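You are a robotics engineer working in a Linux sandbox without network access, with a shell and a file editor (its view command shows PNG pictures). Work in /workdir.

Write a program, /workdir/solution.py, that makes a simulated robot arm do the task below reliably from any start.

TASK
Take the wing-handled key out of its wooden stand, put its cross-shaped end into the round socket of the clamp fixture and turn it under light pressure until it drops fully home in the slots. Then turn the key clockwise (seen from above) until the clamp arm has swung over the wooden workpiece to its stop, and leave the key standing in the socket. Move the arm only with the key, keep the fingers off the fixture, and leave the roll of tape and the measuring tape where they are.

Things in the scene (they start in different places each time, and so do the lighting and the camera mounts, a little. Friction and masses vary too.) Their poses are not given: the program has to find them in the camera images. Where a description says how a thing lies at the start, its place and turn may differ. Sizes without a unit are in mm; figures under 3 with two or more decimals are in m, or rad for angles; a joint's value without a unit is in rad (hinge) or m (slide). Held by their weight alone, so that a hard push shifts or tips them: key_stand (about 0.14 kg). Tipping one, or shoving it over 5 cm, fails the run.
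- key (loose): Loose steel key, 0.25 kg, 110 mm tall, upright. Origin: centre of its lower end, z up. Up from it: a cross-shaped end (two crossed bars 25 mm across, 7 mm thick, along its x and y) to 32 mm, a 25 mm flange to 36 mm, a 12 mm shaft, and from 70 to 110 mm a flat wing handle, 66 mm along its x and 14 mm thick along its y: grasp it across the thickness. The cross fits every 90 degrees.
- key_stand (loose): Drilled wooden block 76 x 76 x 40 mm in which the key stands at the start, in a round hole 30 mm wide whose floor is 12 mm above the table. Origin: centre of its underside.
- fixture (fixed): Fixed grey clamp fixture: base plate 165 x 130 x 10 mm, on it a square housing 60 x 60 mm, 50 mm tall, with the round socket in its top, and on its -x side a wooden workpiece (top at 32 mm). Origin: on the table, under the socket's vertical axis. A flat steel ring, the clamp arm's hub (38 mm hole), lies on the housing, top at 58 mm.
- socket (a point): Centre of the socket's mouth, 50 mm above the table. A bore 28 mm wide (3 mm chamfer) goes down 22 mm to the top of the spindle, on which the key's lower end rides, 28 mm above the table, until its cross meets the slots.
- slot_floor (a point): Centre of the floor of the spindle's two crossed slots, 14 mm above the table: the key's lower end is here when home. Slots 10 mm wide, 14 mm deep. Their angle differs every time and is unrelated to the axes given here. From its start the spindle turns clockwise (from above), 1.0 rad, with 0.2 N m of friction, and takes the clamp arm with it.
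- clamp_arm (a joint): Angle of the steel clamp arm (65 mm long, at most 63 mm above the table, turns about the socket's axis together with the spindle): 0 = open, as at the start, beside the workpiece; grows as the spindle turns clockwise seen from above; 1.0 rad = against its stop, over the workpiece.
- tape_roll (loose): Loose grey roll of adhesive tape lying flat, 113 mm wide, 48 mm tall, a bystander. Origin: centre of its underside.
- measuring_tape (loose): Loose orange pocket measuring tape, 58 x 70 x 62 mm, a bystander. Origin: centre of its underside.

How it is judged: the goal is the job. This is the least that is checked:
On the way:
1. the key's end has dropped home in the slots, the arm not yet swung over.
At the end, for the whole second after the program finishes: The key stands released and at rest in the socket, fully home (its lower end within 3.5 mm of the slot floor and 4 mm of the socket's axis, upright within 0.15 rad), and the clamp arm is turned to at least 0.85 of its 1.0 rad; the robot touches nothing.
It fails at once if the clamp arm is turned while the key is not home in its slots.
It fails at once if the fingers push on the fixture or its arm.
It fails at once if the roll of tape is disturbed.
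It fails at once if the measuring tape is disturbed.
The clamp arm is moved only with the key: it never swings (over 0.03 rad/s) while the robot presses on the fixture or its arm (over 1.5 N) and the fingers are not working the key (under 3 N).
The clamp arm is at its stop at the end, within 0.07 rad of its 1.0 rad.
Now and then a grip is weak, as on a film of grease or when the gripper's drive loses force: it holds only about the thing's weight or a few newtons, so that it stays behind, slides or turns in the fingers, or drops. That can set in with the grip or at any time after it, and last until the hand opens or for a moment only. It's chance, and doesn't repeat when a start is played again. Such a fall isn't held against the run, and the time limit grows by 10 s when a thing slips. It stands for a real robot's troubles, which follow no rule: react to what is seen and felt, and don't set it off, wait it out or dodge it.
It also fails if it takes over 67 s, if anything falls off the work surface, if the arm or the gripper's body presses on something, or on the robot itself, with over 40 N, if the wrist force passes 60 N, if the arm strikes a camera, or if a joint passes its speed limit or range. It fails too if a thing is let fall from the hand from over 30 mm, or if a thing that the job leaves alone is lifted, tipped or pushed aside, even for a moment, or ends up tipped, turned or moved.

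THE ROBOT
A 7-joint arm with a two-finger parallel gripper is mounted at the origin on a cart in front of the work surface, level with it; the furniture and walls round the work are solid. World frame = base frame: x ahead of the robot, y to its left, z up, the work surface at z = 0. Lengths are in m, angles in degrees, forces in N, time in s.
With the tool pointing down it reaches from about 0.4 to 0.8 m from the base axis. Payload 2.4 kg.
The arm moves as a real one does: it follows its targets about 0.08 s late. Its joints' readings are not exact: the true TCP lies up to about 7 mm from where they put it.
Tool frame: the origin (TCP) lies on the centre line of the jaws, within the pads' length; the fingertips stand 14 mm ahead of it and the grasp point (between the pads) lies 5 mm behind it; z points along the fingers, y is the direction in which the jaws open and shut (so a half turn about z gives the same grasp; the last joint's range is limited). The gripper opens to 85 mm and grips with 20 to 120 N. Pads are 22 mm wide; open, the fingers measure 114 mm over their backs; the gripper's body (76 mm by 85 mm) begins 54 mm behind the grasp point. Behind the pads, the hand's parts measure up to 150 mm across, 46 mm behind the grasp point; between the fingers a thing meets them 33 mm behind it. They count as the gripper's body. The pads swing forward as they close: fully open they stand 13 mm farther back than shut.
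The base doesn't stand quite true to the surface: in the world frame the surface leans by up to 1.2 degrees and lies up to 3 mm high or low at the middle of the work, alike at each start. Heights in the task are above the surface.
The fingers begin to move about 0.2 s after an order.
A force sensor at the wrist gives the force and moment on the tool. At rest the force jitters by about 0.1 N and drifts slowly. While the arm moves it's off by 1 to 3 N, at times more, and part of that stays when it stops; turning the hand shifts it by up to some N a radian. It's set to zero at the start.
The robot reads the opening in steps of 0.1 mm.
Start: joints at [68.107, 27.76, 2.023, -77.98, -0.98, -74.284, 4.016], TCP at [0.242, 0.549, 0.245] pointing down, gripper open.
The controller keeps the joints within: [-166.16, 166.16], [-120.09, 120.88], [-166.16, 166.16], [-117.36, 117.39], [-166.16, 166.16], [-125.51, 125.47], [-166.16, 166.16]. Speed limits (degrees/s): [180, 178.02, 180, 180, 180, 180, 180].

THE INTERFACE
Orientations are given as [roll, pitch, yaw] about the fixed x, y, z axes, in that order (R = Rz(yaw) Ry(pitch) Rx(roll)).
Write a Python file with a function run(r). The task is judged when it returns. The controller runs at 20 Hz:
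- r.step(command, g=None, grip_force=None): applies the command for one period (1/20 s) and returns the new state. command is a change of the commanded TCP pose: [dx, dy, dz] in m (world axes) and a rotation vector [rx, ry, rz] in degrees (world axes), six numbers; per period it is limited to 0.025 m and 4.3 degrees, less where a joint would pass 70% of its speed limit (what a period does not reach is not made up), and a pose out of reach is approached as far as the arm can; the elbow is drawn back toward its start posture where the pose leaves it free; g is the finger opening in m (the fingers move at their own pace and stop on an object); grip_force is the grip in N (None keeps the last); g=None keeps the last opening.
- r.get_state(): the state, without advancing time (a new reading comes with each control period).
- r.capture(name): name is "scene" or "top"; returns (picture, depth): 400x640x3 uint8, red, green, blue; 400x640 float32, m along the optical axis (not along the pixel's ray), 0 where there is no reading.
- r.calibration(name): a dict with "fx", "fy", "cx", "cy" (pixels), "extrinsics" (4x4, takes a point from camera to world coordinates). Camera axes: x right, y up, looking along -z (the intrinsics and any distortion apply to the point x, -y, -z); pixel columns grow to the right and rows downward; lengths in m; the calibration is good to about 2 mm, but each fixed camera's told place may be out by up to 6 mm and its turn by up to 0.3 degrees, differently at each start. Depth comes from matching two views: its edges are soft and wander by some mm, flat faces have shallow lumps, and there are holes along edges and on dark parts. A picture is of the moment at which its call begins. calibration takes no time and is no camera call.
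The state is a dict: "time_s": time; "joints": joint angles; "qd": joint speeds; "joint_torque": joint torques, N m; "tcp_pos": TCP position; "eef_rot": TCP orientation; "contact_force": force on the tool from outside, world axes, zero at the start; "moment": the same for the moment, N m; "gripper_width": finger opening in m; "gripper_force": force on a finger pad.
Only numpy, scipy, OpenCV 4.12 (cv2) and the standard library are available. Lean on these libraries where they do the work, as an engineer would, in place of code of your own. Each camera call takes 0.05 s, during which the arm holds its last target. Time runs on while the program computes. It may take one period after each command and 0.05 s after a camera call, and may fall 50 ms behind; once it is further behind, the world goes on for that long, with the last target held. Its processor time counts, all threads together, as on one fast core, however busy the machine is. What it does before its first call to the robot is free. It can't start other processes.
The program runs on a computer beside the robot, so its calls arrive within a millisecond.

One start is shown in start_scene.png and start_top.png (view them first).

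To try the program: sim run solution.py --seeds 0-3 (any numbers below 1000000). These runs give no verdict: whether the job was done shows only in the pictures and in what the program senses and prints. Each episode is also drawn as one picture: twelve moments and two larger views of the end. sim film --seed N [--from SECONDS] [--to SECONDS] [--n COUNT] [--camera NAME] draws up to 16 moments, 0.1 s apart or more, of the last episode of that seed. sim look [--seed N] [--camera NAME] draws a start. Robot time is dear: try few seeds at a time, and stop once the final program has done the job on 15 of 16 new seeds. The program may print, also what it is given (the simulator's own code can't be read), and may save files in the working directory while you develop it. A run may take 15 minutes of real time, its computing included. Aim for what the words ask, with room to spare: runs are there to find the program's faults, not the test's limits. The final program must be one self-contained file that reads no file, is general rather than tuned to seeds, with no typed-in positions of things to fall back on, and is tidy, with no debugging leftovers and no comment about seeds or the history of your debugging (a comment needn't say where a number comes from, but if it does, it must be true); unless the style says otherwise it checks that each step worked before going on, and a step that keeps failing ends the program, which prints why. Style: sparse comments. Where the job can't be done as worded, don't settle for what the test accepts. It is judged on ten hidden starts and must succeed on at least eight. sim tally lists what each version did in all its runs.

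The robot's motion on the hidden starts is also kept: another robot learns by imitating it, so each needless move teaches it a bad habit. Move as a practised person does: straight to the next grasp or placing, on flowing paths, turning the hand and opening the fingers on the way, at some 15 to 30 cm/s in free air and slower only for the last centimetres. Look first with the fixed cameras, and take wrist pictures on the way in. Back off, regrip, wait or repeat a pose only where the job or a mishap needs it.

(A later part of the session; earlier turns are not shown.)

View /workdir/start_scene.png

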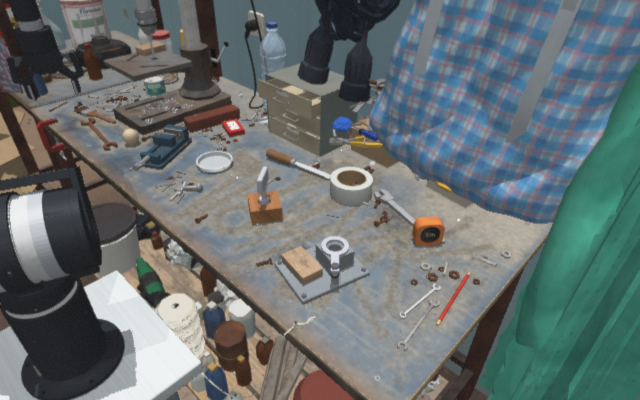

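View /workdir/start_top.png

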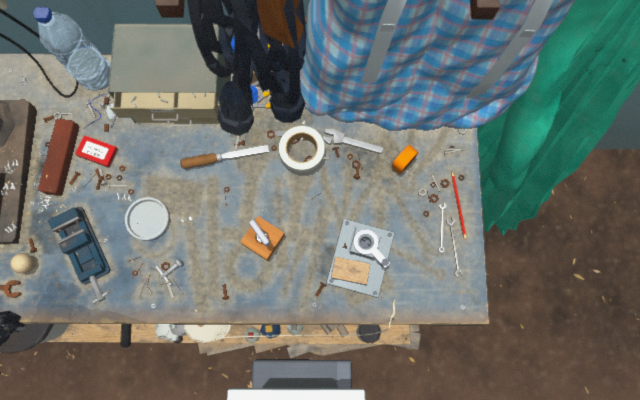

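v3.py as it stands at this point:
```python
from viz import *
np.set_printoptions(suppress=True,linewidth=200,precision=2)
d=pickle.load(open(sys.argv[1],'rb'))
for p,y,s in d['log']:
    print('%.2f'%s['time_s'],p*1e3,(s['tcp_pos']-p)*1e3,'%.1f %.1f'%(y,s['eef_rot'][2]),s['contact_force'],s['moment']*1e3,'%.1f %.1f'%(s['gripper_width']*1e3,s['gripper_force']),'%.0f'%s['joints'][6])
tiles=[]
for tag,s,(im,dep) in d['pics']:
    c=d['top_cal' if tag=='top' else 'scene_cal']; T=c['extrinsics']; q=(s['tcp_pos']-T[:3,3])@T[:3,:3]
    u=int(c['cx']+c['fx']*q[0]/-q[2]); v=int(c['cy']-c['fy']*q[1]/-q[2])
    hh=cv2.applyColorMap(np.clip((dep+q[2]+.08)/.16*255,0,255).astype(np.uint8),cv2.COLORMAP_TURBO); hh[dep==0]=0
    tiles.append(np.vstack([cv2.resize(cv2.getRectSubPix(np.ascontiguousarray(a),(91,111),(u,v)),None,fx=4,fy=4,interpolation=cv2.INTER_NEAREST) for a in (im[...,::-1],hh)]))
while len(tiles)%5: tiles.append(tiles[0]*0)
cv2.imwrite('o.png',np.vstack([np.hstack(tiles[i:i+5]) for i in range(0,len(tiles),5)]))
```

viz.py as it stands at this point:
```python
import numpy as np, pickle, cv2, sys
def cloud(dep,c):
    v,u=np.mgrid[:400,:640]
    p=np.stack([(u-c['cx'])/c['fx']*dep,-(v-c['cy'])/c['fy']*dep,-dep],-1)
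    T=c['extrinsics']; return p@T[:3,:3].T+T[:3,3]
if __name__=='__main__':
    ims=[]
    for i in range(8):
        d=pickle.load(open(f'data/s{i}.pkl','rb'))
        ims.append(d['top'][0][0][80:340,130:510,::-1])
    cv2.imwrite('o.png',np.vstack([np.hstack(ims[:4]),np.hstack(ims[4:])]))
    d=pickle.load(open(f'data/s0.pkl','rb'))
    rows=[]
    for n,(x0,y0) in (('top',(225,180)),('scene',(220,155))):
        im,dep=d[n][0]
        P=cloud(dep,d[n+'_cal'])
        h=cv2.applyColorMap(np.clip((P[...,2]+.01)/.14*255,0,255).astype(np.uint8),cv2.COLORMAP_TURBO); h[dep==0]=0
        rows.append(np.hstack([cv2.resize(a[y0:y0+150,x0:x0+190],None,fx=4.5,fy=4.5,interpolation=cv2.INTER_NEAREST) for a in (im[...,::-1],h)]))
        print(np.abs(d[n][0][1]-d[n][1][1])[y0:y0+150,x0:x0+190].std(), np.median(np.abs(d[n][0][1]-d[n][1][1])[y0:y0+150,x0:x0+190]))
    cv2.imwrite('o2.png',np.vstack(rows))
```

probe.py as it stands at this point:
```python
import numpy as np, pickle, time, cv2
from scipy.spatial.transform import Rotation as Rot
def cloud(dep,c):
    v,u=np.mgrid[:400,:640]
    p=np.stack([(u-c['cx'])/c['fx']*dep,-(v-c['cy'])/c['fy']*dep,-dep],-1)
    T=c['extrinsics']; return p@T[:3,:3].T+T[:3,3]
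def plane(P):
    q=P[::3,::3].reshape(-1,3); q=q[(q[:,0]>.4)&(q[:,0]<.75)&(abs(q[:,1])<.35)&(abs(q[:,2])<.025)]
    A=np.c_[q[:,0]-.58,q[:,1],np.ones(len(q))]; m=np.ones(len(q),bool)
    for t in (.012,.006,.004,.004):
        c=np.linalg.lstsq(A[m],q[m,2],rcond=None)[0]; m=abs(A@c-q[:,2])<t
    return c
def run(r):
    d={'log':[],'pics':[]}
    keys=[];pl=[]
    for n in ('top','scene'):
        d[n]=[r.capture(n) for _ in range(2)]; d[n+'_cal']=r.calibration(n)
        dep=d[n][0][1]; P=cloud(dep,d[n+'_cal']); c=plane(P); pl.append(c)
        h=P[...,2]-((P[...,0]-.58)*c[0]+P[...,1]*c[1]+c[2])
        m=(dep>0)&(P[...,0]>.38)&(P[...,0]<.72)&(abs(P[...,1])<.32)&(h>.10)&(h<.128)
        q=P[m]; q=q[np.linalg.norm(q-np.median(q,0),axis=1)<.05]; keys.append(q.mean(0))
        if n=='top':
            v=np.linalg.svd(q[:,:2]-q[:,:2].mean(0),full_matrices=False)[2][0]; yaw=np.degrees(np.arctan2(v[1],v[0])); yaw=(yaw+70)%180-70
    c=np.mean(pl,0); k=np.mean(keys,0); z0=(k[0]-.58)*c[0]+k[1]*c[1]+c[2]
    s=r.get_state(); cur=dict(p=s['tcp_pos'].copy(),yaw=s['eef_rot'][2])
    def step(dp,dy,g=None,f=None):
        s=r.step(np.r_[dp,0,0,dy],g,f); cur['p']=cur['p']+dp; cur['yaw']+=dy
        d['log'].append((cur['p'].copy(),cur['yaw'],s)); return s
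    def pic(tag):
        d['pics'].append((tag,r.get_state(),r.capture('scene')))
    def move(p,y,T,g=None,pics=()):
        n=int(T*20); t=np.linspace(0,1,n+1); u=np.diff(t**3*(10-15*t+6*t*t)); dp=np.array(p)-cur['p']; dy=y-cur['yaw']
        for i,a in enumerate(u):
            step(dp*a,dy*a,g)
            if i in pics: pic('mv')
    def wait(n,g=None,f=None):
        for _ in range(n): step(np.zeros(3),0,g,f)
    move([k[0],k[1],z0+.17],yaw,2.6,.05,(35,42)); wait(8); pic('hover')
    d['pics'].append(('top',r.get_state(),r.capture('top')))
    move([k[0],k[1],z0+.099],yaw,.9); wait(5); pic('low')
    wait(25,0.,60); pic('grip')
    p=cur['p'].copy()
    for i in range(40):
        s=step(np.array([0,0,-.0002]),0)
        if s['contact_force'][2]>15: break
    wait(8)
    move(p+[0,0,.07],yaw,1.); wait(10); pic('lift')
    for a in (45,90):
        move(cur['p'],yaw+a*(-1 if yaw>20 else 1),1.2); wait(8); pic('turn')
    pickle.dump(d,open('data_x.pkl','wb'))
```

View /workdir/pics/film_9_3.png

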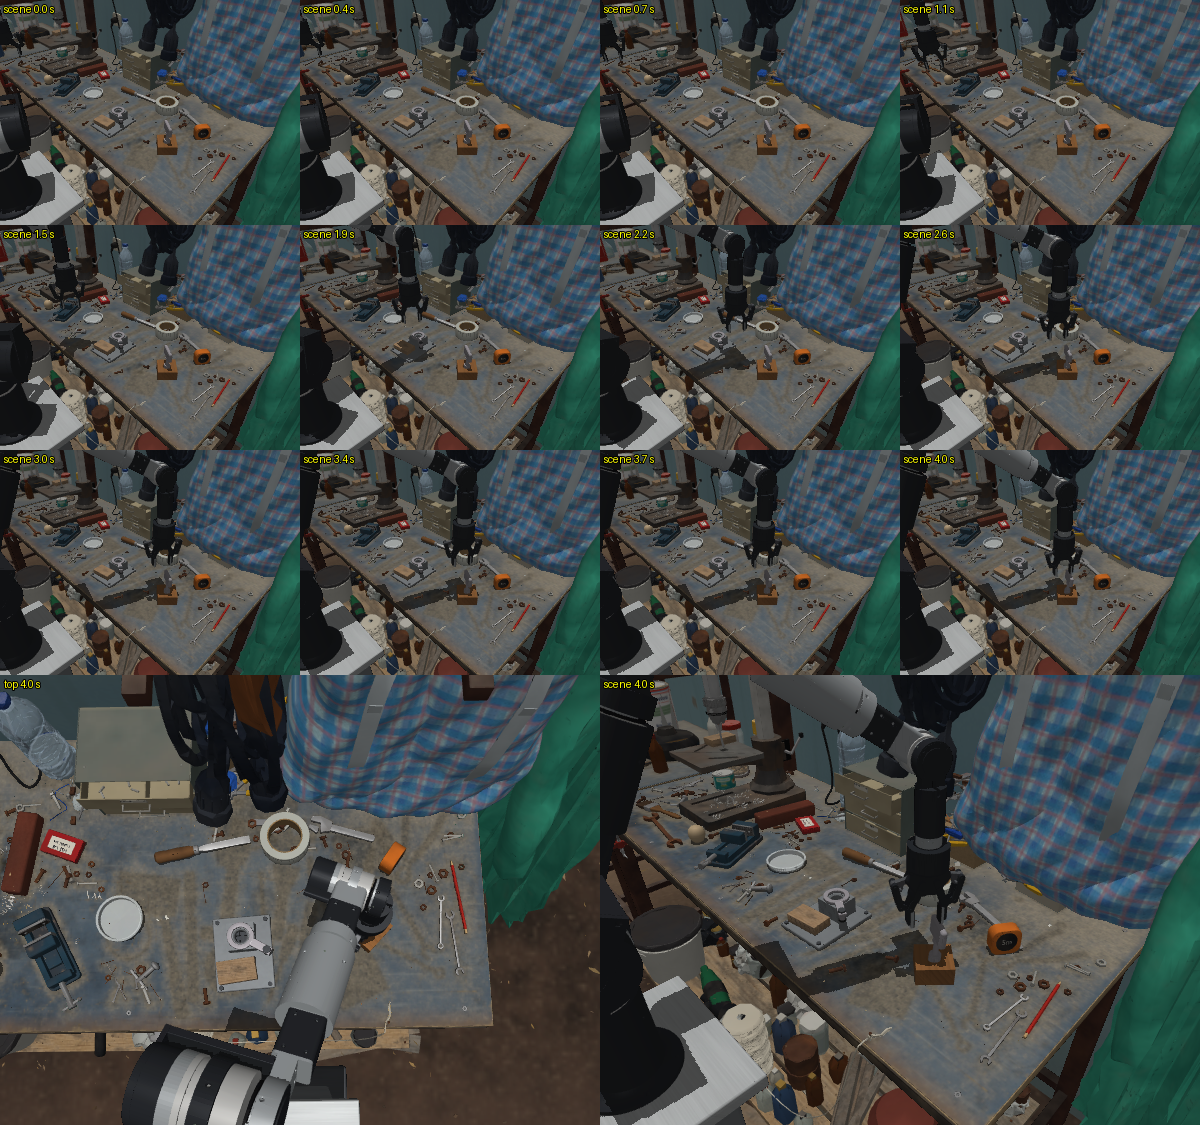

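```bash
cd /workdir; sed -i 's/yaw,2.6,.05,(35,42))/yaw,3.6,.06,(50,58))/' probe.py
python3 - <<'E'
s=open('probe.py').read()
s=s.replace("            step(dp*a,dy*a,g)\n","            if np.linalg.norm(step(dp*a,dy*a,g)['contact_force'])>25: pickle.dump(d,open('data_x.pkl','wb')); raise SystemExit\n")
open('probe.py','w').write(s)
E
sim run probe.py --seeds 3-3; mv data_x.pkl data/p3.pkl;python3 v3.py data/p3.pkl | awk 'NR%2==0'
```

View /workdir/o.png

```text
seed 3: ran (13.9 s)
  peaks (forces smoothed over 0.04 s; joint_speed as a share of its limit): {'wrist_N': 17.52, 'joint_speed': 0.35}
seed 3 drawn, picture: /workdir/pics/film_10_3.png
1 run
0.30 [242.21 548.4  244.9 ] [-0.05  0.15  0.03] 66.2 66.2 [-0.05  0.04 -0.09] [-19.7    7.6    1.66] 85.4 0.0 4
0.40 [242.58 547.38 244.8 ] [-0.43  1.17  0.4 ] 66.2 66.2 [ 0.02  0.12 -0.05] [ 1.72 -5.6  -9.24] 85.4 0.0 4
0.50 [243.53 544.77 244.55] [-1.42  2.95  0.74] 66.1 66.3 [-0.39 -0.08 -0.01] [26.8  15.85  8.82] 73.2 0.0 4
0.60 [245.27 539.99 244.08] [-2.05  4.4   0.68] 66.1 66.3 [-0.33  0.57 -0.01] [21.02  9.71 -7.9 ] 60.5 0.0 4
0.70 [247.97 532.58 243.36] [-2.35  5.91  0.77] 66.0 66.2 [0.   0.46 0.04] [17.1  13.48 -5.82] 60.0 0.0 3
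0.80 [251.74 522.2  242.36] [-2.8   7.73  0.98] 65.9 66.1 [-0.29  0.59 -0.71] [22.   -1.48  5.14] 60.0 0.0 3
0.90 [256.66 508.66 241.04] [-3.41  9.73  1.22] 65.8 66.0 [ 0.04  1.04 -0.52] [25.2   1.35  5.97] 60.0 0.0 2
1.00 [262.78 491.83 239.41] [-4.14 11.89  1.5 ] 65.7 65.8 [-0.25  0.65 -0.35] [23.98 17.73  4.88] 60.0 0.0 1
1.10 [270.09 471.71 237.46] [-4.97 14.17  1.78] 65.5 65.7 [ 0.21  0.56 -0.53] [20.07 25.77  6.96] 60.0 0.0 -1
1.20 [278.58 448.37 235.2 ] [-5.8  16.38  2.04] 65.3 65.5 [-0.23  0.25 -0.43] [16.28  7.54 16.54] 60.0 0.0 -3
1.30 [288.17 421.98 232.64] [-6.59 18.46  2.31] 65.0 65.3 [-0.24 -0.04 -0.12] [ 8.77 18.95  5.76] 60.0 0.0 -5
1.40 [298.8  392.76 229.81] [-7.32 20.37  2.56] 64.8 65.0 [-0.08 -0.   -0.31] [ 10.14   3.86 -12.68] 60.0 0.0 -7
1.50 [310.35 360.99 226.73] [-7.98 22.08  2.79] 64.5 64.7 [-0.73  0.42 -1.03] [18.58 13.74 -0.88] 60.0 0.0 -10
1.60 [322.69 327.02 223.44] [-8.56 23.54  3.  ] 64.2 64.5 [-0.61 -0.34  1.28] [ 9.5   6.28 16.8 ] 60.0 0.0 -14
1.70 [335.7  291.25 219.97] [-9.07 24.76  3.18] 63.8 64.1 [0.44 0.34 1.05] [ 4.64 -1.36 -5.98] 60.0 0.0 -18
1.80 [349.21 254.08 216.37] [-9.47 25.69  3.33] 63.5 63.8 [ 0.13 -0.25 -0.18] [22.   24.73  2.31] 60.0 0.0 -22
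1.90 [363.07 215.97 212.67] [-9.76 26.32  3.44] 63.1 63.5 [ 0.08 -0.6  -1.33] [-1.41  7.31 -4.3 ] 60.0 0.0 -27
2.00 [377.09 177.39 208.93] [-9.94 26.64  3.5 ] 62.8 63.1 [-0.44  0.5   0.59] [-1.14  3.9  -3.84] 60.0 0.0 -32
2.10 [391.12 138.81 205.19] [-9.95 26.68  3.98] 62.4 62.7 [-1.07 -0.08  0.3 ] [-7.95 -6.99 -9.42] 60.0 0.0 -37
2.20 [404.97 100.7  201.5 ] [-10.15  26.2    4.08] 62.1 62.4 [ 0.13  0.24 -0.22] [ 0.45  5.62 14.19] 60.0 0.0 -43
2.30 [418.49  63.53 197.9 ] [-11.05  25.18   3.28] 61.8 62.0 [ 1.07 -0.48 -0.32] [-26.76   7.57  -5.01] 60.0 0.0 -49
2.40 [431.49  27.76 194.43] [-10.68  24.3    3.17] 61.4 61.6 [-0.15 -0.56  1.52] [-4.58  6.95  9.84] 60.0 0.0 -55
2.50 [443.84  -6.21 191.14] [-10.2   23.07   3.04] 61.1 61.3 [-0.22 -1.   -0.32] [-5.53 -4.4  -7.09] 60.0 0.0 -60
2.60 [455.39 -37.98 188.06] [-9.55 21.51  2.83] 60.8 60.9 [ 0.07 -0.15 -1.14] [-6.45 -2.94  1.49] 60.0 0.0 -65
2.70 [466.01 -67.2  185.23] [-8.53 18.97  2.73] 60.6 60.5 [ 0.7   0.04 -1.18] [ -6.73 -12.87  -0.87] 60.0 0.0 -69
2.85 [475.61 -93.59 182.67] [-5.65  8.73  1.78] 60.3 59.9 [0.72 0.31 0.01] [ 42.73 -23.25 -13.55] 60.0 0.0 -73
2.95 [ 484.09 -116.93  180.41] [-8.   14.8   2.47] 60.1 60.0 [-0.67  0.1  -0.57] [32.69 17.01 -6.35] 60.0 0.0 -76
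3.05 [ 491.41 -137.05  178.46] [-6.53 12.31  2.62] 59.9 59.8 [-0.18 -0.98 -0.27] [-12.42   3.07   4.65] 60.0 0.0 -78
3.15 [ 497.52 -153.88  176.82] [-5.84  9.51  2.15] 59.8 59.6 [-0.47 -0.02 -0.31] [ -2.64 -11.45   1.81] 60.0 0.0 -79
3.30 [ 502.45 -167.42  175.51] [-3.64  3.83  1.29] 59.6 59.3 [ 0.35  0.01 -0.26] [ 14.96 -23.08  -6.87] 60.0 0.0 -81
3.40 [ 506.22 -177.8   174.51] [-3.93  6.95  1.56] 59.5 59.4 [-0.48 -0.03 -0.35] [ 5.59 13.69 -9.06] 60.0 0.0 -82
3.50 [ 508.91 -185.21  173.79] [-1.85  5.17  1.42] 59.5 59.5 [-0.07 -0.49 -0.08] [-23.22  -1.68   9.25] 60.0 0.0 -82
3.60 [ 510.65 -189.99  173.32] [-1.07  3.26  0.75] 59.4 59.4 [-0.24 -0.19 -0.07] [-16.65 -11.61   9.14] 60.0 0.0 -83
3.70 [ 511.6  -192.6   173.07] [-0.64  1.82  0.4 ] 59.4 59.4 [ 0.07 -0.17 -0.26] [-16.25  10.19  -2.22] 60.0 0.0 -83
3.80 [ 511.97 -193.62  172.97] [-0.21  0.9   0.29] 59.4 59.4 [ 0.12  0.09 -0.08] [-6.5  -4.14  4.87] 60.0 0.0 -83
3.90 [ 512.03 -193.77  172.96] [ 0.13  0.5  -0.29] 59.4 59.4 [-0.06  0.03 -0.21] [ 4.46 -9.39 -6.2 ] 60.0 0.0 -83
4.00 [ 512.03 -193.77  172.96] [0.81 0.46 0.14] 59.4 59.5 [ 0.15 -0.04  0.03] [ 5.01 -6.35  0.05] 60.0 0.0 -82
4.10 [ 512.03 -193.77  172.96] [0.65 0.55 0.5 ] 59.4 59.5 [-0.13  0.07 -0.03] [-0.34 -0.61 -4.85] 60.0 0.0 -82
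4.20 [ 512.03 -193.77  172.96] [0.29 0.56 0.46] 59.4 59.4 [ 0.1  -0.03 -0.09] [12.41 -4.8   3.79] 60.0 0.0 -82
4.30 [ 512.03 -193.77  172.96] [0.24 0.47 0.44] 59.4 59.4 [-0.03  0.07 -0.03] [ 8.34 -0.59  4.83] 60.0 0.0 -82
4.50 [ 512.03 -193.77  172.14] [0.18 0.14 1.18] 59.4 59.4 [-0.26 -0.08  0.05] [-2.39  7.37 13.39] 60.0 0.0 -82
4.60 [ 512.03 -193.77  167.53] [0.46 0.15 4.23] 59.4 59.4 [-0.05  0.    0.19] [ 0.98 -4.14 -5.06] 60.0 0.0 -81
4.70 [ 512.03 -193.77  158.06] [0.88 0.24 8.72] 59.4 59.4 [0.17 0.13 1.02] [ 3.99 -7.66  0.25] 60.0 0.0 -81
4.80 [ 512.03 -193.77  144.79] [ 0.71  0.23 10.9 ] 59.4 59.4 [-0.06  0.05 -0.63] [ -4.79 -15.57   4.95] 60.0 0.0 -81
4.90 [ 512.03 -193.77  130.12] [ 0.19  0.26 10.66] 59.4 59.4 [-0.38  0.4  -0.48] [-11.37  -7.13  -5.09] 60.0 0.0 -81
5.00 [ 512.03 -193.77  116.86] [-0.26  0.26  8.86] 59.4 59.4 [-0.02 -0.28 -0.59] [  1.31  -2.21 -14.86] 60.0 0.0 -81
5.10 [ 512.03 -193.77  107.38] [-0.48  0.34  5.73] 59.4 59.4 [-0.2  -0.65 -0.64] [ -5.55  -8.28 -15.8 ] 60.0 0.0 -81
5.20 [ 512.03 -193.77  102.78] [-0.4   0.6   2.25] 59.4 59.4 [-0.22 -0.1  -0.79] [10.71 -5.71 17.92] 60.0 0.0 -81
5.30 [ 512.03 -193.77  101.96] [-0.17  0.47  0.15] 59.4 59.4 [-0.04 -0.03 -0.63] [ -2.61   5.69 -12.2 ] 60.0 0.0 -81
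5.40 [ 512.03 -193.77  101.96] [ 0.06  0.31 -0.36] 59.4 59.4 [-0.05 -0.06 -0.17] [  1.56 -11.26  -6.65] 60.0 0.0 -81
5.50 [ 512.03 -193.77  101.96] [ 0.14  0.31 -0.22] 59.4 59.4 [-0.11 -0.12 -0.26] [  6.84 -10.53   5.48] 60.0 0.0 -81
5.65 [ 512.03 -193.77  101.96] [0.22 0.4  0.2 ] 59.4 59.4 [ 0.13  0.06 -0.11] [21.85 -0.39 -5.45] 60.0 0.0 -81
5.75 [ 512.03 -193.77  101.96] [0.19 0.23 0.31] 59.4 59.4 [ 0.08 -0.05 -0.12] [-3.03 -3.79  3.68] 60.0 0.0 -81
5.85 [ 512.03 -193.77  101.96] [0.2  0.33 0.32] 59.4 59.4 [ 0.09  0.01 -0.36] [ -2.05 -14.87   5.64] 54.2 0.0 -81
5.95 [ 512.03 -193.77  101.96] [0.19 0.35 0.33] 59.4 59.4 [ 0.09 -0.07 -0.22] [ 12.86 -23.91   3.51] 39.3 0.0 -80
6.05 [ 512.03 -193.77  101.96] [0.18 0.32 0.35] 59.4 59.4 [ 0.03 -0.1  -0.19] [ 12.78 -16.06  16.51] 24.2 0.0 -80
6.15 [ 512.03 -193.77  101.96] [0.29 0.19 0.47] 59.4 59.4 [-0.22  0.29  1.29] [127.9  124.37   4.31] 13.2 59.5 -80
6.25 [ 512.03 -193.77  101.96] [0.24 0.23 0.48] 59.4 59.4 [-0.13 -0.15  1.01] [20.05 23.    3.  ] 13.2 59.5 -80
6.35 [ 512.03 -193.77  101.96] [0.24 0.23 0.48] 59.4 59.4 [-0.03 -0.02  1.23] [-2.53 15.3   2.78] 13.2 59.5 -80
6.45 [ 512.03 -193.77  101.96] [0.24 0.23 0.48] 59.4 59.4 [-0.12 -0.14  1.7 ] [ 8.25 24.79  7.64] 13.2 59.5 -80
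6.55 [ 512.03 -193.77  101.96] [0.24 0.23 0.48] 59.4 59.4 [-0.08 -0.17  1.87] [13.55 31.05 -7.59] 13.2 59.5 -80
6.65 [ 512.03 -193.77  101.96] [0.24 0.22 0.48] 59.4 59.4 [-0.08 -0.18  2.32] [12.21 31.05  3.63] 13.2 59.5 -80
6.75 [ 512.03 -193.77  101.96] [0.23 0.22 0.48] 59.4 59.4 [-0.08 -0.09  2.57] [ -3.53  25.77 -12.98] 13.2 59.5 -80
6.85 [ 512.03 -193.77  101.96] [0.23 0.22 0.48] 59.4 59.4 [-0.2  -0.2   2.88] [-5.96 40.8   5.08] 13.2 59.6 -80
7.00 [ 512.03 -193.77  101.56] [0.23 0.17 0.86] 59.4 59.4 [-0.47  0.04  5.76] [120.71 123.59  13.84] 13.2 60.3 -79
7.10 [ 512.03 -193.77  101.16] [0.27 0.12 1.24] 59.4 59.4 [-1.33  0.37  9.1 ] [169.83 307.61  15.78] 13.2 60.8 -79
7.20 [ 512.03 -193.77  100.76] [0.29 0.07 1.62] 59.4 59.4 [-1.96  0.64 11.96] [304.96 448.42  11.48] 13.2 61.2 -79
7.30 [ 512.03 -193.77  100.36] [0.31 0.01 2.  ] 59.4 59.4 [-2.57  0.99 14.82] [420.44 589.36  20.68] 13.2 61.6 -79
7.40 [ 512.03 -193.77  100.16] [ 0.33 -0.04  2.19] 59.4 59.4 [-3.16  1.28 17.3 ] [516.72 731.67  20.88] 13.2 62.0 -79
7.50 [ 512.03 -193.77  100.16] [ 0.33 -0.04  2.19] 59.4 59.4 [-3.16  1.25 16.96] [509.37 749.81   6.77] 13.2 61.9 -79
7.60 [ 512.03 -193.77  100.16] [ 0.32 -0.04  2.2 ] 59.4 59.4 [-3.22  1.22 16.92] [507.31 744.2   16.5 ] 13.2 61.9 -79
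7.70 [ 512.03 -193.77  100.16] [ 0.32 -0.04  2.2 ] 59.4 59.4 [-3.24  1.2  16.88] [512.82 747.67  10.78] 13.2 61.9 -79
7.80 [ 512.03 -193.77  100.24] [ 0.32 -0.04  2.12] 59.4 59.4 [-3.15  1.1  16.65] [501.33 715.85  27.82] 13.2 61.9 -79
7.90 [ 512.03 -193.77  102.07] [0.33 0.04 0.34] 59.4 59.4 [-2.31  0.66  9.2 ] [307.9  537.62   4.73] 13.2 60.8 -79
8.00 [ 512.03 -193.77  107.59] [ 0.14  0.54 -4.41] 59.4 59.4 [ 0.44 -0.25 -3.23] [-42.52 -70.47   4.85] 13.2 58.9 -79
8.10 [ 512.03 -193.77  117.04] [-1.86  1.23 -8.73] 59.4 59.4 [ 0.04 -0.04 -3.82] [-10.91 -19.42   8.62] 13.2 58.9 -79
8.20 [ 512.03 -193.77  129.37] [-1.18  0.82 -9.68] 59.4 59.4 [-0.71 -0.48 -3.46] [-12.52   4.85  -7.89] 13.2 59.0 -79
8.30 [ 512.03 -193.77  142.74] [-0.18  0.44 -8.95] 59.4 59.4 [-0.53  0.13 -2.08] [-25.82   3.74   3.89] 13.2 59.0 -78
8.40 [ 512.03 -193.77  155.07] [ 0.25  0.31 -7.36] 59.4 59.4 [-0.36 -0.9  -2.27] [-22.24  17.32 -12.07] 13.2 59.0 -78
8.50 [ 512.03 -193.77  164.52] [ 0.46  0.24 -4.99] 59.4 59.4 [ 0.16 -0.19 -2.28] [-25.34  23.5   -3.33] 13.2 59.0 -78
8.60 [ 512.03 -193.77  170.05] [ 0.54  0.21 -2.31] 59.4 59.4 [ 0.1   0.02 -2.23] [-5.84  5.23 -8.56] 13.2 59.0 -78
8.70 [ 512.03 -193.77  171.87] [ 0.44  0.24 -0.17] 59.4 59.4 [-0.07 -0.05 -2.51] [-15.69  14.76   4.88] 13.2 59.0 -78
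8.80 [ 512.03 -193.77  171.96] [0.2  0.32 0.36] 59.4 59.4 [-0.16  0.06 -3.01] [-13.46   1.15  -0.02] 13.2 59.0 -78
8.90 [ 512.03 -193.77  171.96] [0.29 0.29 0.29] 59.4 59.4 [-0.06 -0.06 -3.08] [-13.41  -4.   -11.35] 13.2 59.0 -78
9.00 [ 512.03 -193.77  171.96] [0.4  0.24 0.23] 59.4 59.4 [ 0.1  -0.08 -3.08] [-14.44  24.18   8.98] 13.2 59.0 -78
9.10 [ 512.03 -193.77  171.96] [0.55 0.2  0.35] 59.4 59.4 [ 0.09  0.07 -3.03] [-15.05  13.05   2.63] 13.2 59.0 -78
9.20 [ 512.03 -193.77  171.96] [0.71 0.14 0.63] 59.4 59.4 [-0.09 -0.09 -3.1 ] [ -8.55  -0.76 -22.03] 13.2 59.0 -78
9.35 [ 512.03 -193.77  171.96] [0.47 0.25 0.58] 59.4 59.4 [-0.26  0.02 -2.92] [-23.82  23.9   -8.05] 13.2 59.0 -78
9.45 [ 512.03 -193.77  171.96] [0.27 0.28 0.46] 58.7 59.2 [-0.25 -0.28 -2.79] [-15.71  11.46   5.02] 13.2 59.0 -78
9.55 [ 512.03 -193.77  171.96] [0.26 0.33 0.47] 56.5 58.0 [ 0.04 -0.16 -2.8 ] [-11.42  11.26  -6.45] 13.2 59.0 -76
9.65 [ 512.03 -193.77  171.96] [-0.31  0.35  0.65] 52.6 55.3 [-0.37 -0.17 -2.95] [-4.04 24.78 -4.02] 13.2 59.0 -74
9.75 [ 512.03 -193.77  171.96] [-0.66  0.2   0.67] 47.0 50.8 [ 0.35 -0.05 -2.64] [-24.3   35.14  -3.41] 13.2 59.0 -70
9.85 [ 512.03 -193.77  171.96] [-0.65  0.12  0.71] 40.4 44.9 [ 0.24 -0.62 -2.64] [-11.69  41.55  -1.24] 13.2 59.0 -64
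9.95 [ 512.03 -193.77  171.96] [-0.65  0.1   0.68] 33.4 38.2 [ 0.17 -0.35 -2.75] [-22.51  14.55   3.92] 13.2 58.9 -58
10.05 [ 512.03 -193.77  171.96] [-0.67  0.09  0.64] 26.8 31.3 [ 0.2   0.18 -3.28] [ 0.16 21.07 -2.64] 13.2 58.9 -52
10.15 [ 512.03 -193.77  171.96] [-0.68  0.08  0.6 ] 21.3 25.1 [-0.04 -0.23 -3.15] [-10.66  21.98   9.11] 13.2 58.9 -46
10.25 [ 512.03 -193.77  171.96] [-0.69  0.07  0.57] 17.3 20.1 [ 0.23 -0.61 -3.01] [ 0.99 16.81 -9.3 ] 13.2 58.9 -41
10.35 [ 512.03 -193.77  171.96] [-0.69  0.08  0.54] 15.1 16.7 [-0.14 -0.36 -3.04] [-7.35 17.84  2.31] 13.2 58.9 -38
10.45 [ 512.03 -193.77  171.96] [-0.7   0.09  0.54] 14.4 15.0 [-0.25 -0.4  -2.98] [ 2.46 18.   13.67] 13.2 58.9 -36
10.55 [ 512.03 -193.77  171.96] [-0.59  0.14  0.42] 14.4 14.4 [-0.13 -0.35 -2.78] [-17.89  38.92   2.94] 13.2 58.9 -36
10.65 [ 512.03 -193.77  171.96] [-0.04  0.54  0.06] 14.4 14.4 [-0.18 -0.27 -3.2 ] [ 5.13 24.37 -6.38] 13.2 58.9 -35
10.75 [ 512.03 -193.77  171.96] [0.47 0.61 0.03] 14.4 14.4 [ 0.16 -0.25 -3.2 ] [24.12 14.84  6.66] 13.2 58.9 -35
10.85 [ 512.03 -193.77  171.96] [0.72 0.4  0.46] 14.4 14.4 [ 0.25 -0.33 -2.93] [ 1.43 27.35 -6.25] 13.2 58.9 -35
11.00 [ 512.03 -193.77  171.96] [0.2  0.47 0.44] 14.4 14.4 [ 0.22 -0.2  -2.93] [20.78 15.17  3.27] 13.2 58.9 -35
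11.10 [ 512.03 -193.77  171.96] [0.13 0.28 0.42] 13.7 14.2 [ 0.12 -0.39 -2.9 ] [-10.19  25.93 -14.41] 13.2 58.9 -35
11.20 [ 512.03 -193.77  171.96] [0.17 0.37 0.4 ] 11.5 13.0 [ 0.23  0.09 -2.8 ] [ 19.81  13.23 -14.37] 13.2 58.9 -34
11.30 [ 512.03 -193.77  171.96] [0.03 0.38 0.55] 7.6 10.3 [-0.   -0.57 -3.35] [-5.75 20.81 -2.42] 13.2 58.9 -31
11.40 [ 512.03 -193.77  171.96] [-0.57  0.36  0.57] 2.0 5.8 [-0.05 -0.1  -3.51] [  4.04  54.43 -15.07] 13.2 58.9 -27
11.50 [ 512.03 -193.77  171.96] [-0.44  0.05  0.62] -4.6 -0.1 [-0.07 -0.31 -2.96] [22.76 22.02 -8.09] 13.2 58.9 -21
11.60 [ 512.03 -193.77  171.96] [-0.31 -0.04  0.62] -11.6 -6.8 [ 0.1  -0.47 -3.02] [15.88 31.28  6.84] 13.2 58.9 -15
11.70 [ 512.03 -193.77  171.96] [-0.35 -0.06  0.56] -18.2 -13.7 [-0.09 -0.35 -2.72] [24.92 30.92 -4.94] 13.2 58.9 -8
11.80 [ 512.03 -193.77  171.96] [-0.36 -0.08  0.52] -23.7 -19.9 [-0.44 -0.26 -3.27] [0.65 8.91 3.56] 13.2 58.9 -3
11.90 [ 512.03 -193.77  171.96] [-0.37 -0.09  0.48] -27.7 -24.9 [ 0.33 -0.43 -2.66] [31.36 20.2   1.7 ] 13.2 58.9 2
12.00 [ 512.03 -193.77  171.96] [-0.37 -0.08  0.46] -29.9 -28.3 [ 0.1  -0.25 -3.12] [19.62 16.67 -9.16] 13.2 58.9 5
12.10 [ 512.03 -193.77  171.96] [-0.37 -0.1   0.45] -30.6 -30.1 [-0.2  -0.59 -2.66] [ 11.83  30.76 -14.97] 13.2 58.9 7
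12.20 [ 512.03 -193.77  171.96] [0.02 0.11 0.1 ] -30.6 -30.6 [-0.32 -0.58 -3.02] [22.13 18.01 -2.33] 13.2 58.9 8
12.30 [ 512.03 -193.77  171.96] [0.8  0.37 0.26] -30.6 -30.6 [-0.   -0.49 -2.74] [23.77  2.79  3.67] 13.2 58.9 8
12.40 [ 512.03 -193.77  171.96] [0.79 0.43 0.46] -30.6 -30.6 [ 0.01 -0.57 -2.7 ] [ 8.28 16.    8.01] 13.2 58.9 8
12.50 [ 512.03 -193.77  171.96] [0.33 0.4  0.41] -30.6 -30.6 [-0.05 -0.56 -2.83] [15.38 41.59 11.85] 13.2 58.9 8
```

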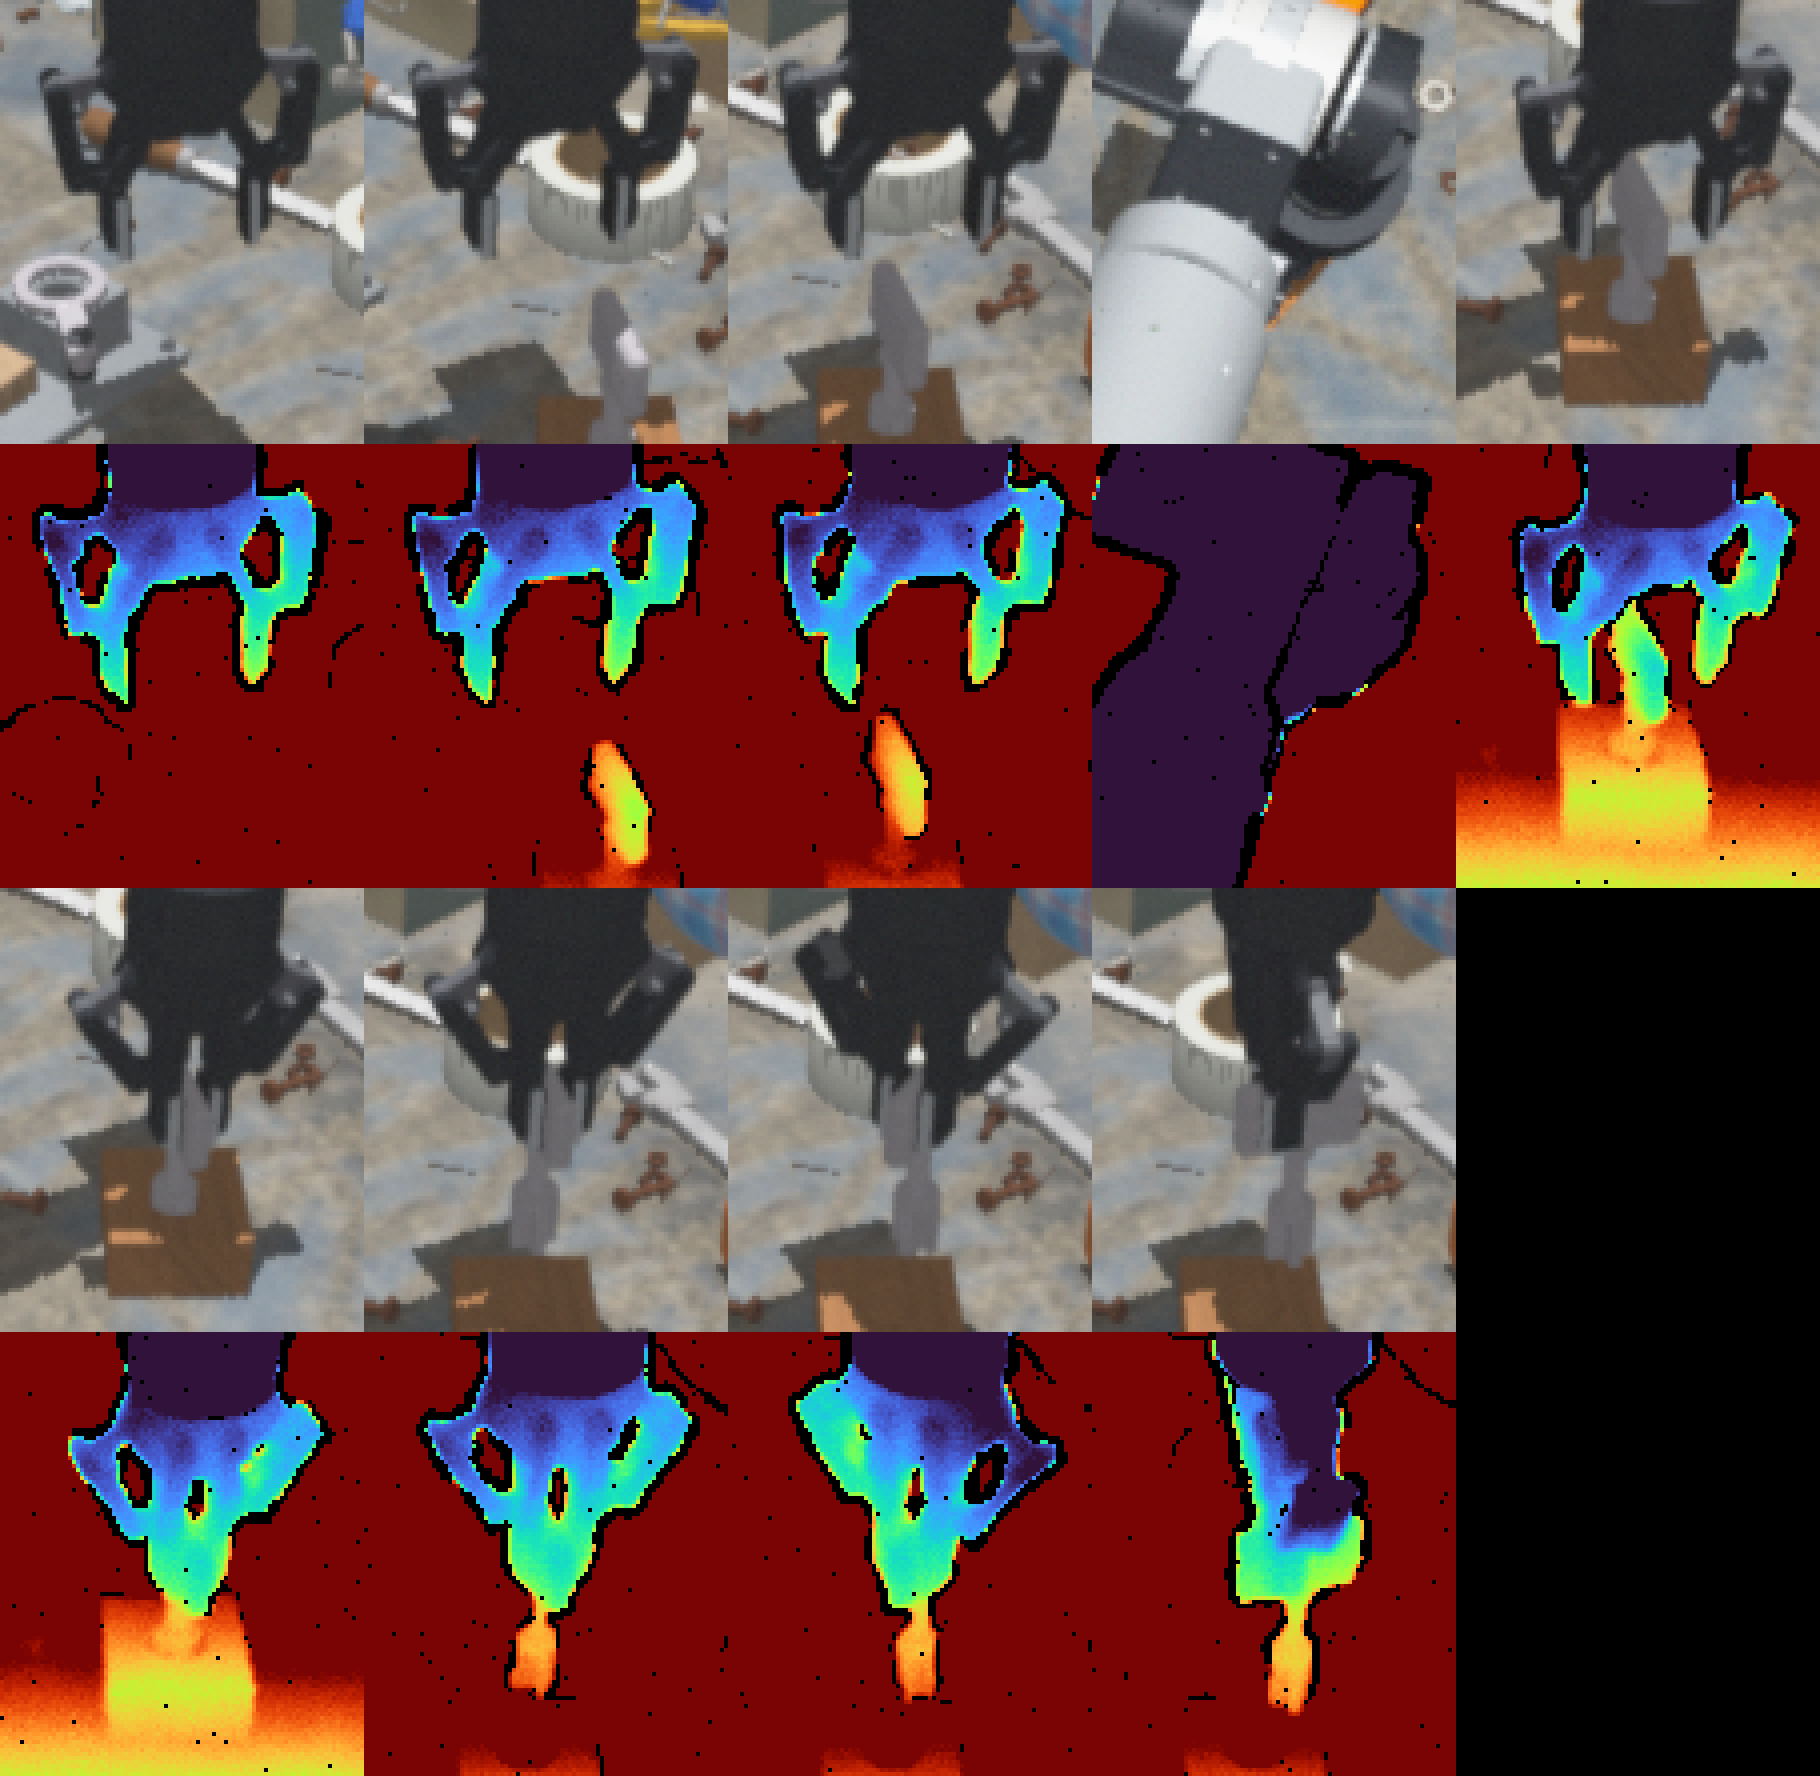

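```bash
cd /workdir; cat > v4.py <<'E'
from viz import *
from scipy.spatial.transform import Rotation as Rot
from scipy.optimize import least_squares
np.set_printoptions(suppress=True,linewidth=200,precision=1)
d=pickle.load(open(sys.argv[1],'rb'))
Q=[]
cols=[(255,0,0),(0,160,0),(0,0,255),(200,0,200),(0,160,200),(0,0,0),(200,200,0),(120,120,120),(0,80,160)]
for tag,s,(im,dep) in d['pics']:
    if tag=='top': continue
    P=cloud(dep,d['scene_cal'])[dep>0]; R=Rot.from_euler('xyz',s['eef_rot'],degrees=True).as_matrix()
    q=(P-s['tcp_pos'])@R; q=q[(np.hypot(q[:,0],q[:,1])<.09)&(q[:,2]<.1)&(q[:,2]>-.3)]*1e3; Q.append(q)
    out=[]
    for z in range(-110,-260,-20):
        a=q[(abs(q[:,2]-z)<10)&(np.hypot(q[:,0],q[:,1])<55)]
        f=least_squares(lambda x:np.hypot(*(a[:,:2]-x[:2]).T)-x[2],[0,0,37],loss='soft_l1')
        out.append(np.r_[(R@np.r_[f.x[:2],0])[:2],f.x[2]])
    print(tag,*out)
tiles=[]
for z in range(-270,90,15):
    t=np.full((300,300,3),255,np.uint8); cv2.putText(t,str(z),(5,20),0,.6,(0,0,0)); cv2.drawMarker(t,(150,150),(0,0,0)); cv2.rectangle(t,(0,0),(299,299),(0,0,0))
    for q,c in zip(Q,cols):
        for p in q[abs(q[:,2]-z)<4]: cv2.circle(t,(int(150+2*p[1]),int(150+2*p[0])),1,c,-1)
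    tiles.append(t)
cv2.imwrite('o.png',np.vstack([np.hstack(tiles[i:i+6]) for i in range(0,24,6)]))
E
python3 v4.py data/p3.pkl
```

View /workdir/o.png

```text
mv [-1.9 -1.5 34.8] [-3.6 -4.8 36.5] [-6.9 -7.6 32.3] [-3.8 -2.9 22. ] [-3.3 -1.1 27. ] [-3.  -2.6 25.8] [-2.5 -2.9 25.9] [-3.7 -3.4 24.6]
mv [-2.2  1.3 36.4] [-5.2 -2.8 37.2] [-6.5 -4.9 34.1] [-1.7  0.1 24.4] [-3.8 -3.7 24.8] [ 1.2  1.3 31.2] [-1.2 -1.6 27.8] [-5.1 -2.6 24.5]
hover [ 1.9  5.8 40.1] [-4.3 -2.9 37.3] [-6.6 -5.3 33.6] [-2.3 -1.9 23.3] [-5.  -3.9 23.8] [-5.8 -2.9 24.5] [-4.2 -1.5 26.2] [-4.6 -1.8 24.9]
low [ 2.6  3.4 39.3] [-3.6 -4.8 36. ] [-5.3 -5.3 34.4] [ 0.9  0.5 27.5] [-3.5 -2.2 25.6] [-5.  -3.7 24.2] [-5.4 -3.7 23.9] [-4.6 -1.9 24.9]
grip [ 1.3  3.7 38.4] [-4.1 -3.1 36.6] [-6.5 -5.6 33. ] [-0.5 -0.4 25.7] [-4.4 -1.8 25.1] [-4.1 -2.  25.7] [-0.8  0.3 29.2] [-5.3 -2.4 24.1]
lift [-2.3  0.6 36. ] [-4.4 -3.4 36.3] [-6.4 -5.7 33.3] [ 0.2  0.2 26.2] [-2.2 -1.6 26.6] [-3.2 -1.2 27. ] [-2.5  0.1 27.9] [-4.9 -1.9 24.6]
turn [ 1.2 -1.9 36.3] [-4.9 -3.1 36.5] [-6.6 -4.5 33.8] [-0.   0.6 26. ] [-5.5 -3.9 23.8] [-6.1 -3.8 24.1] [-4.4 -3.4 24.6] [-4.6 -2.4 24.3]
turn [-3.5 -8.3 33.5] [-5.  -3.6 36.4] [-6.1 -4.4 34.3] [-0.4  0.2 25.9] [-5.3 -3.1 24.2] [-6. -3. 24.] [-2.7 -1.  27. ] [-3.2 -1.2 26. ]
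```

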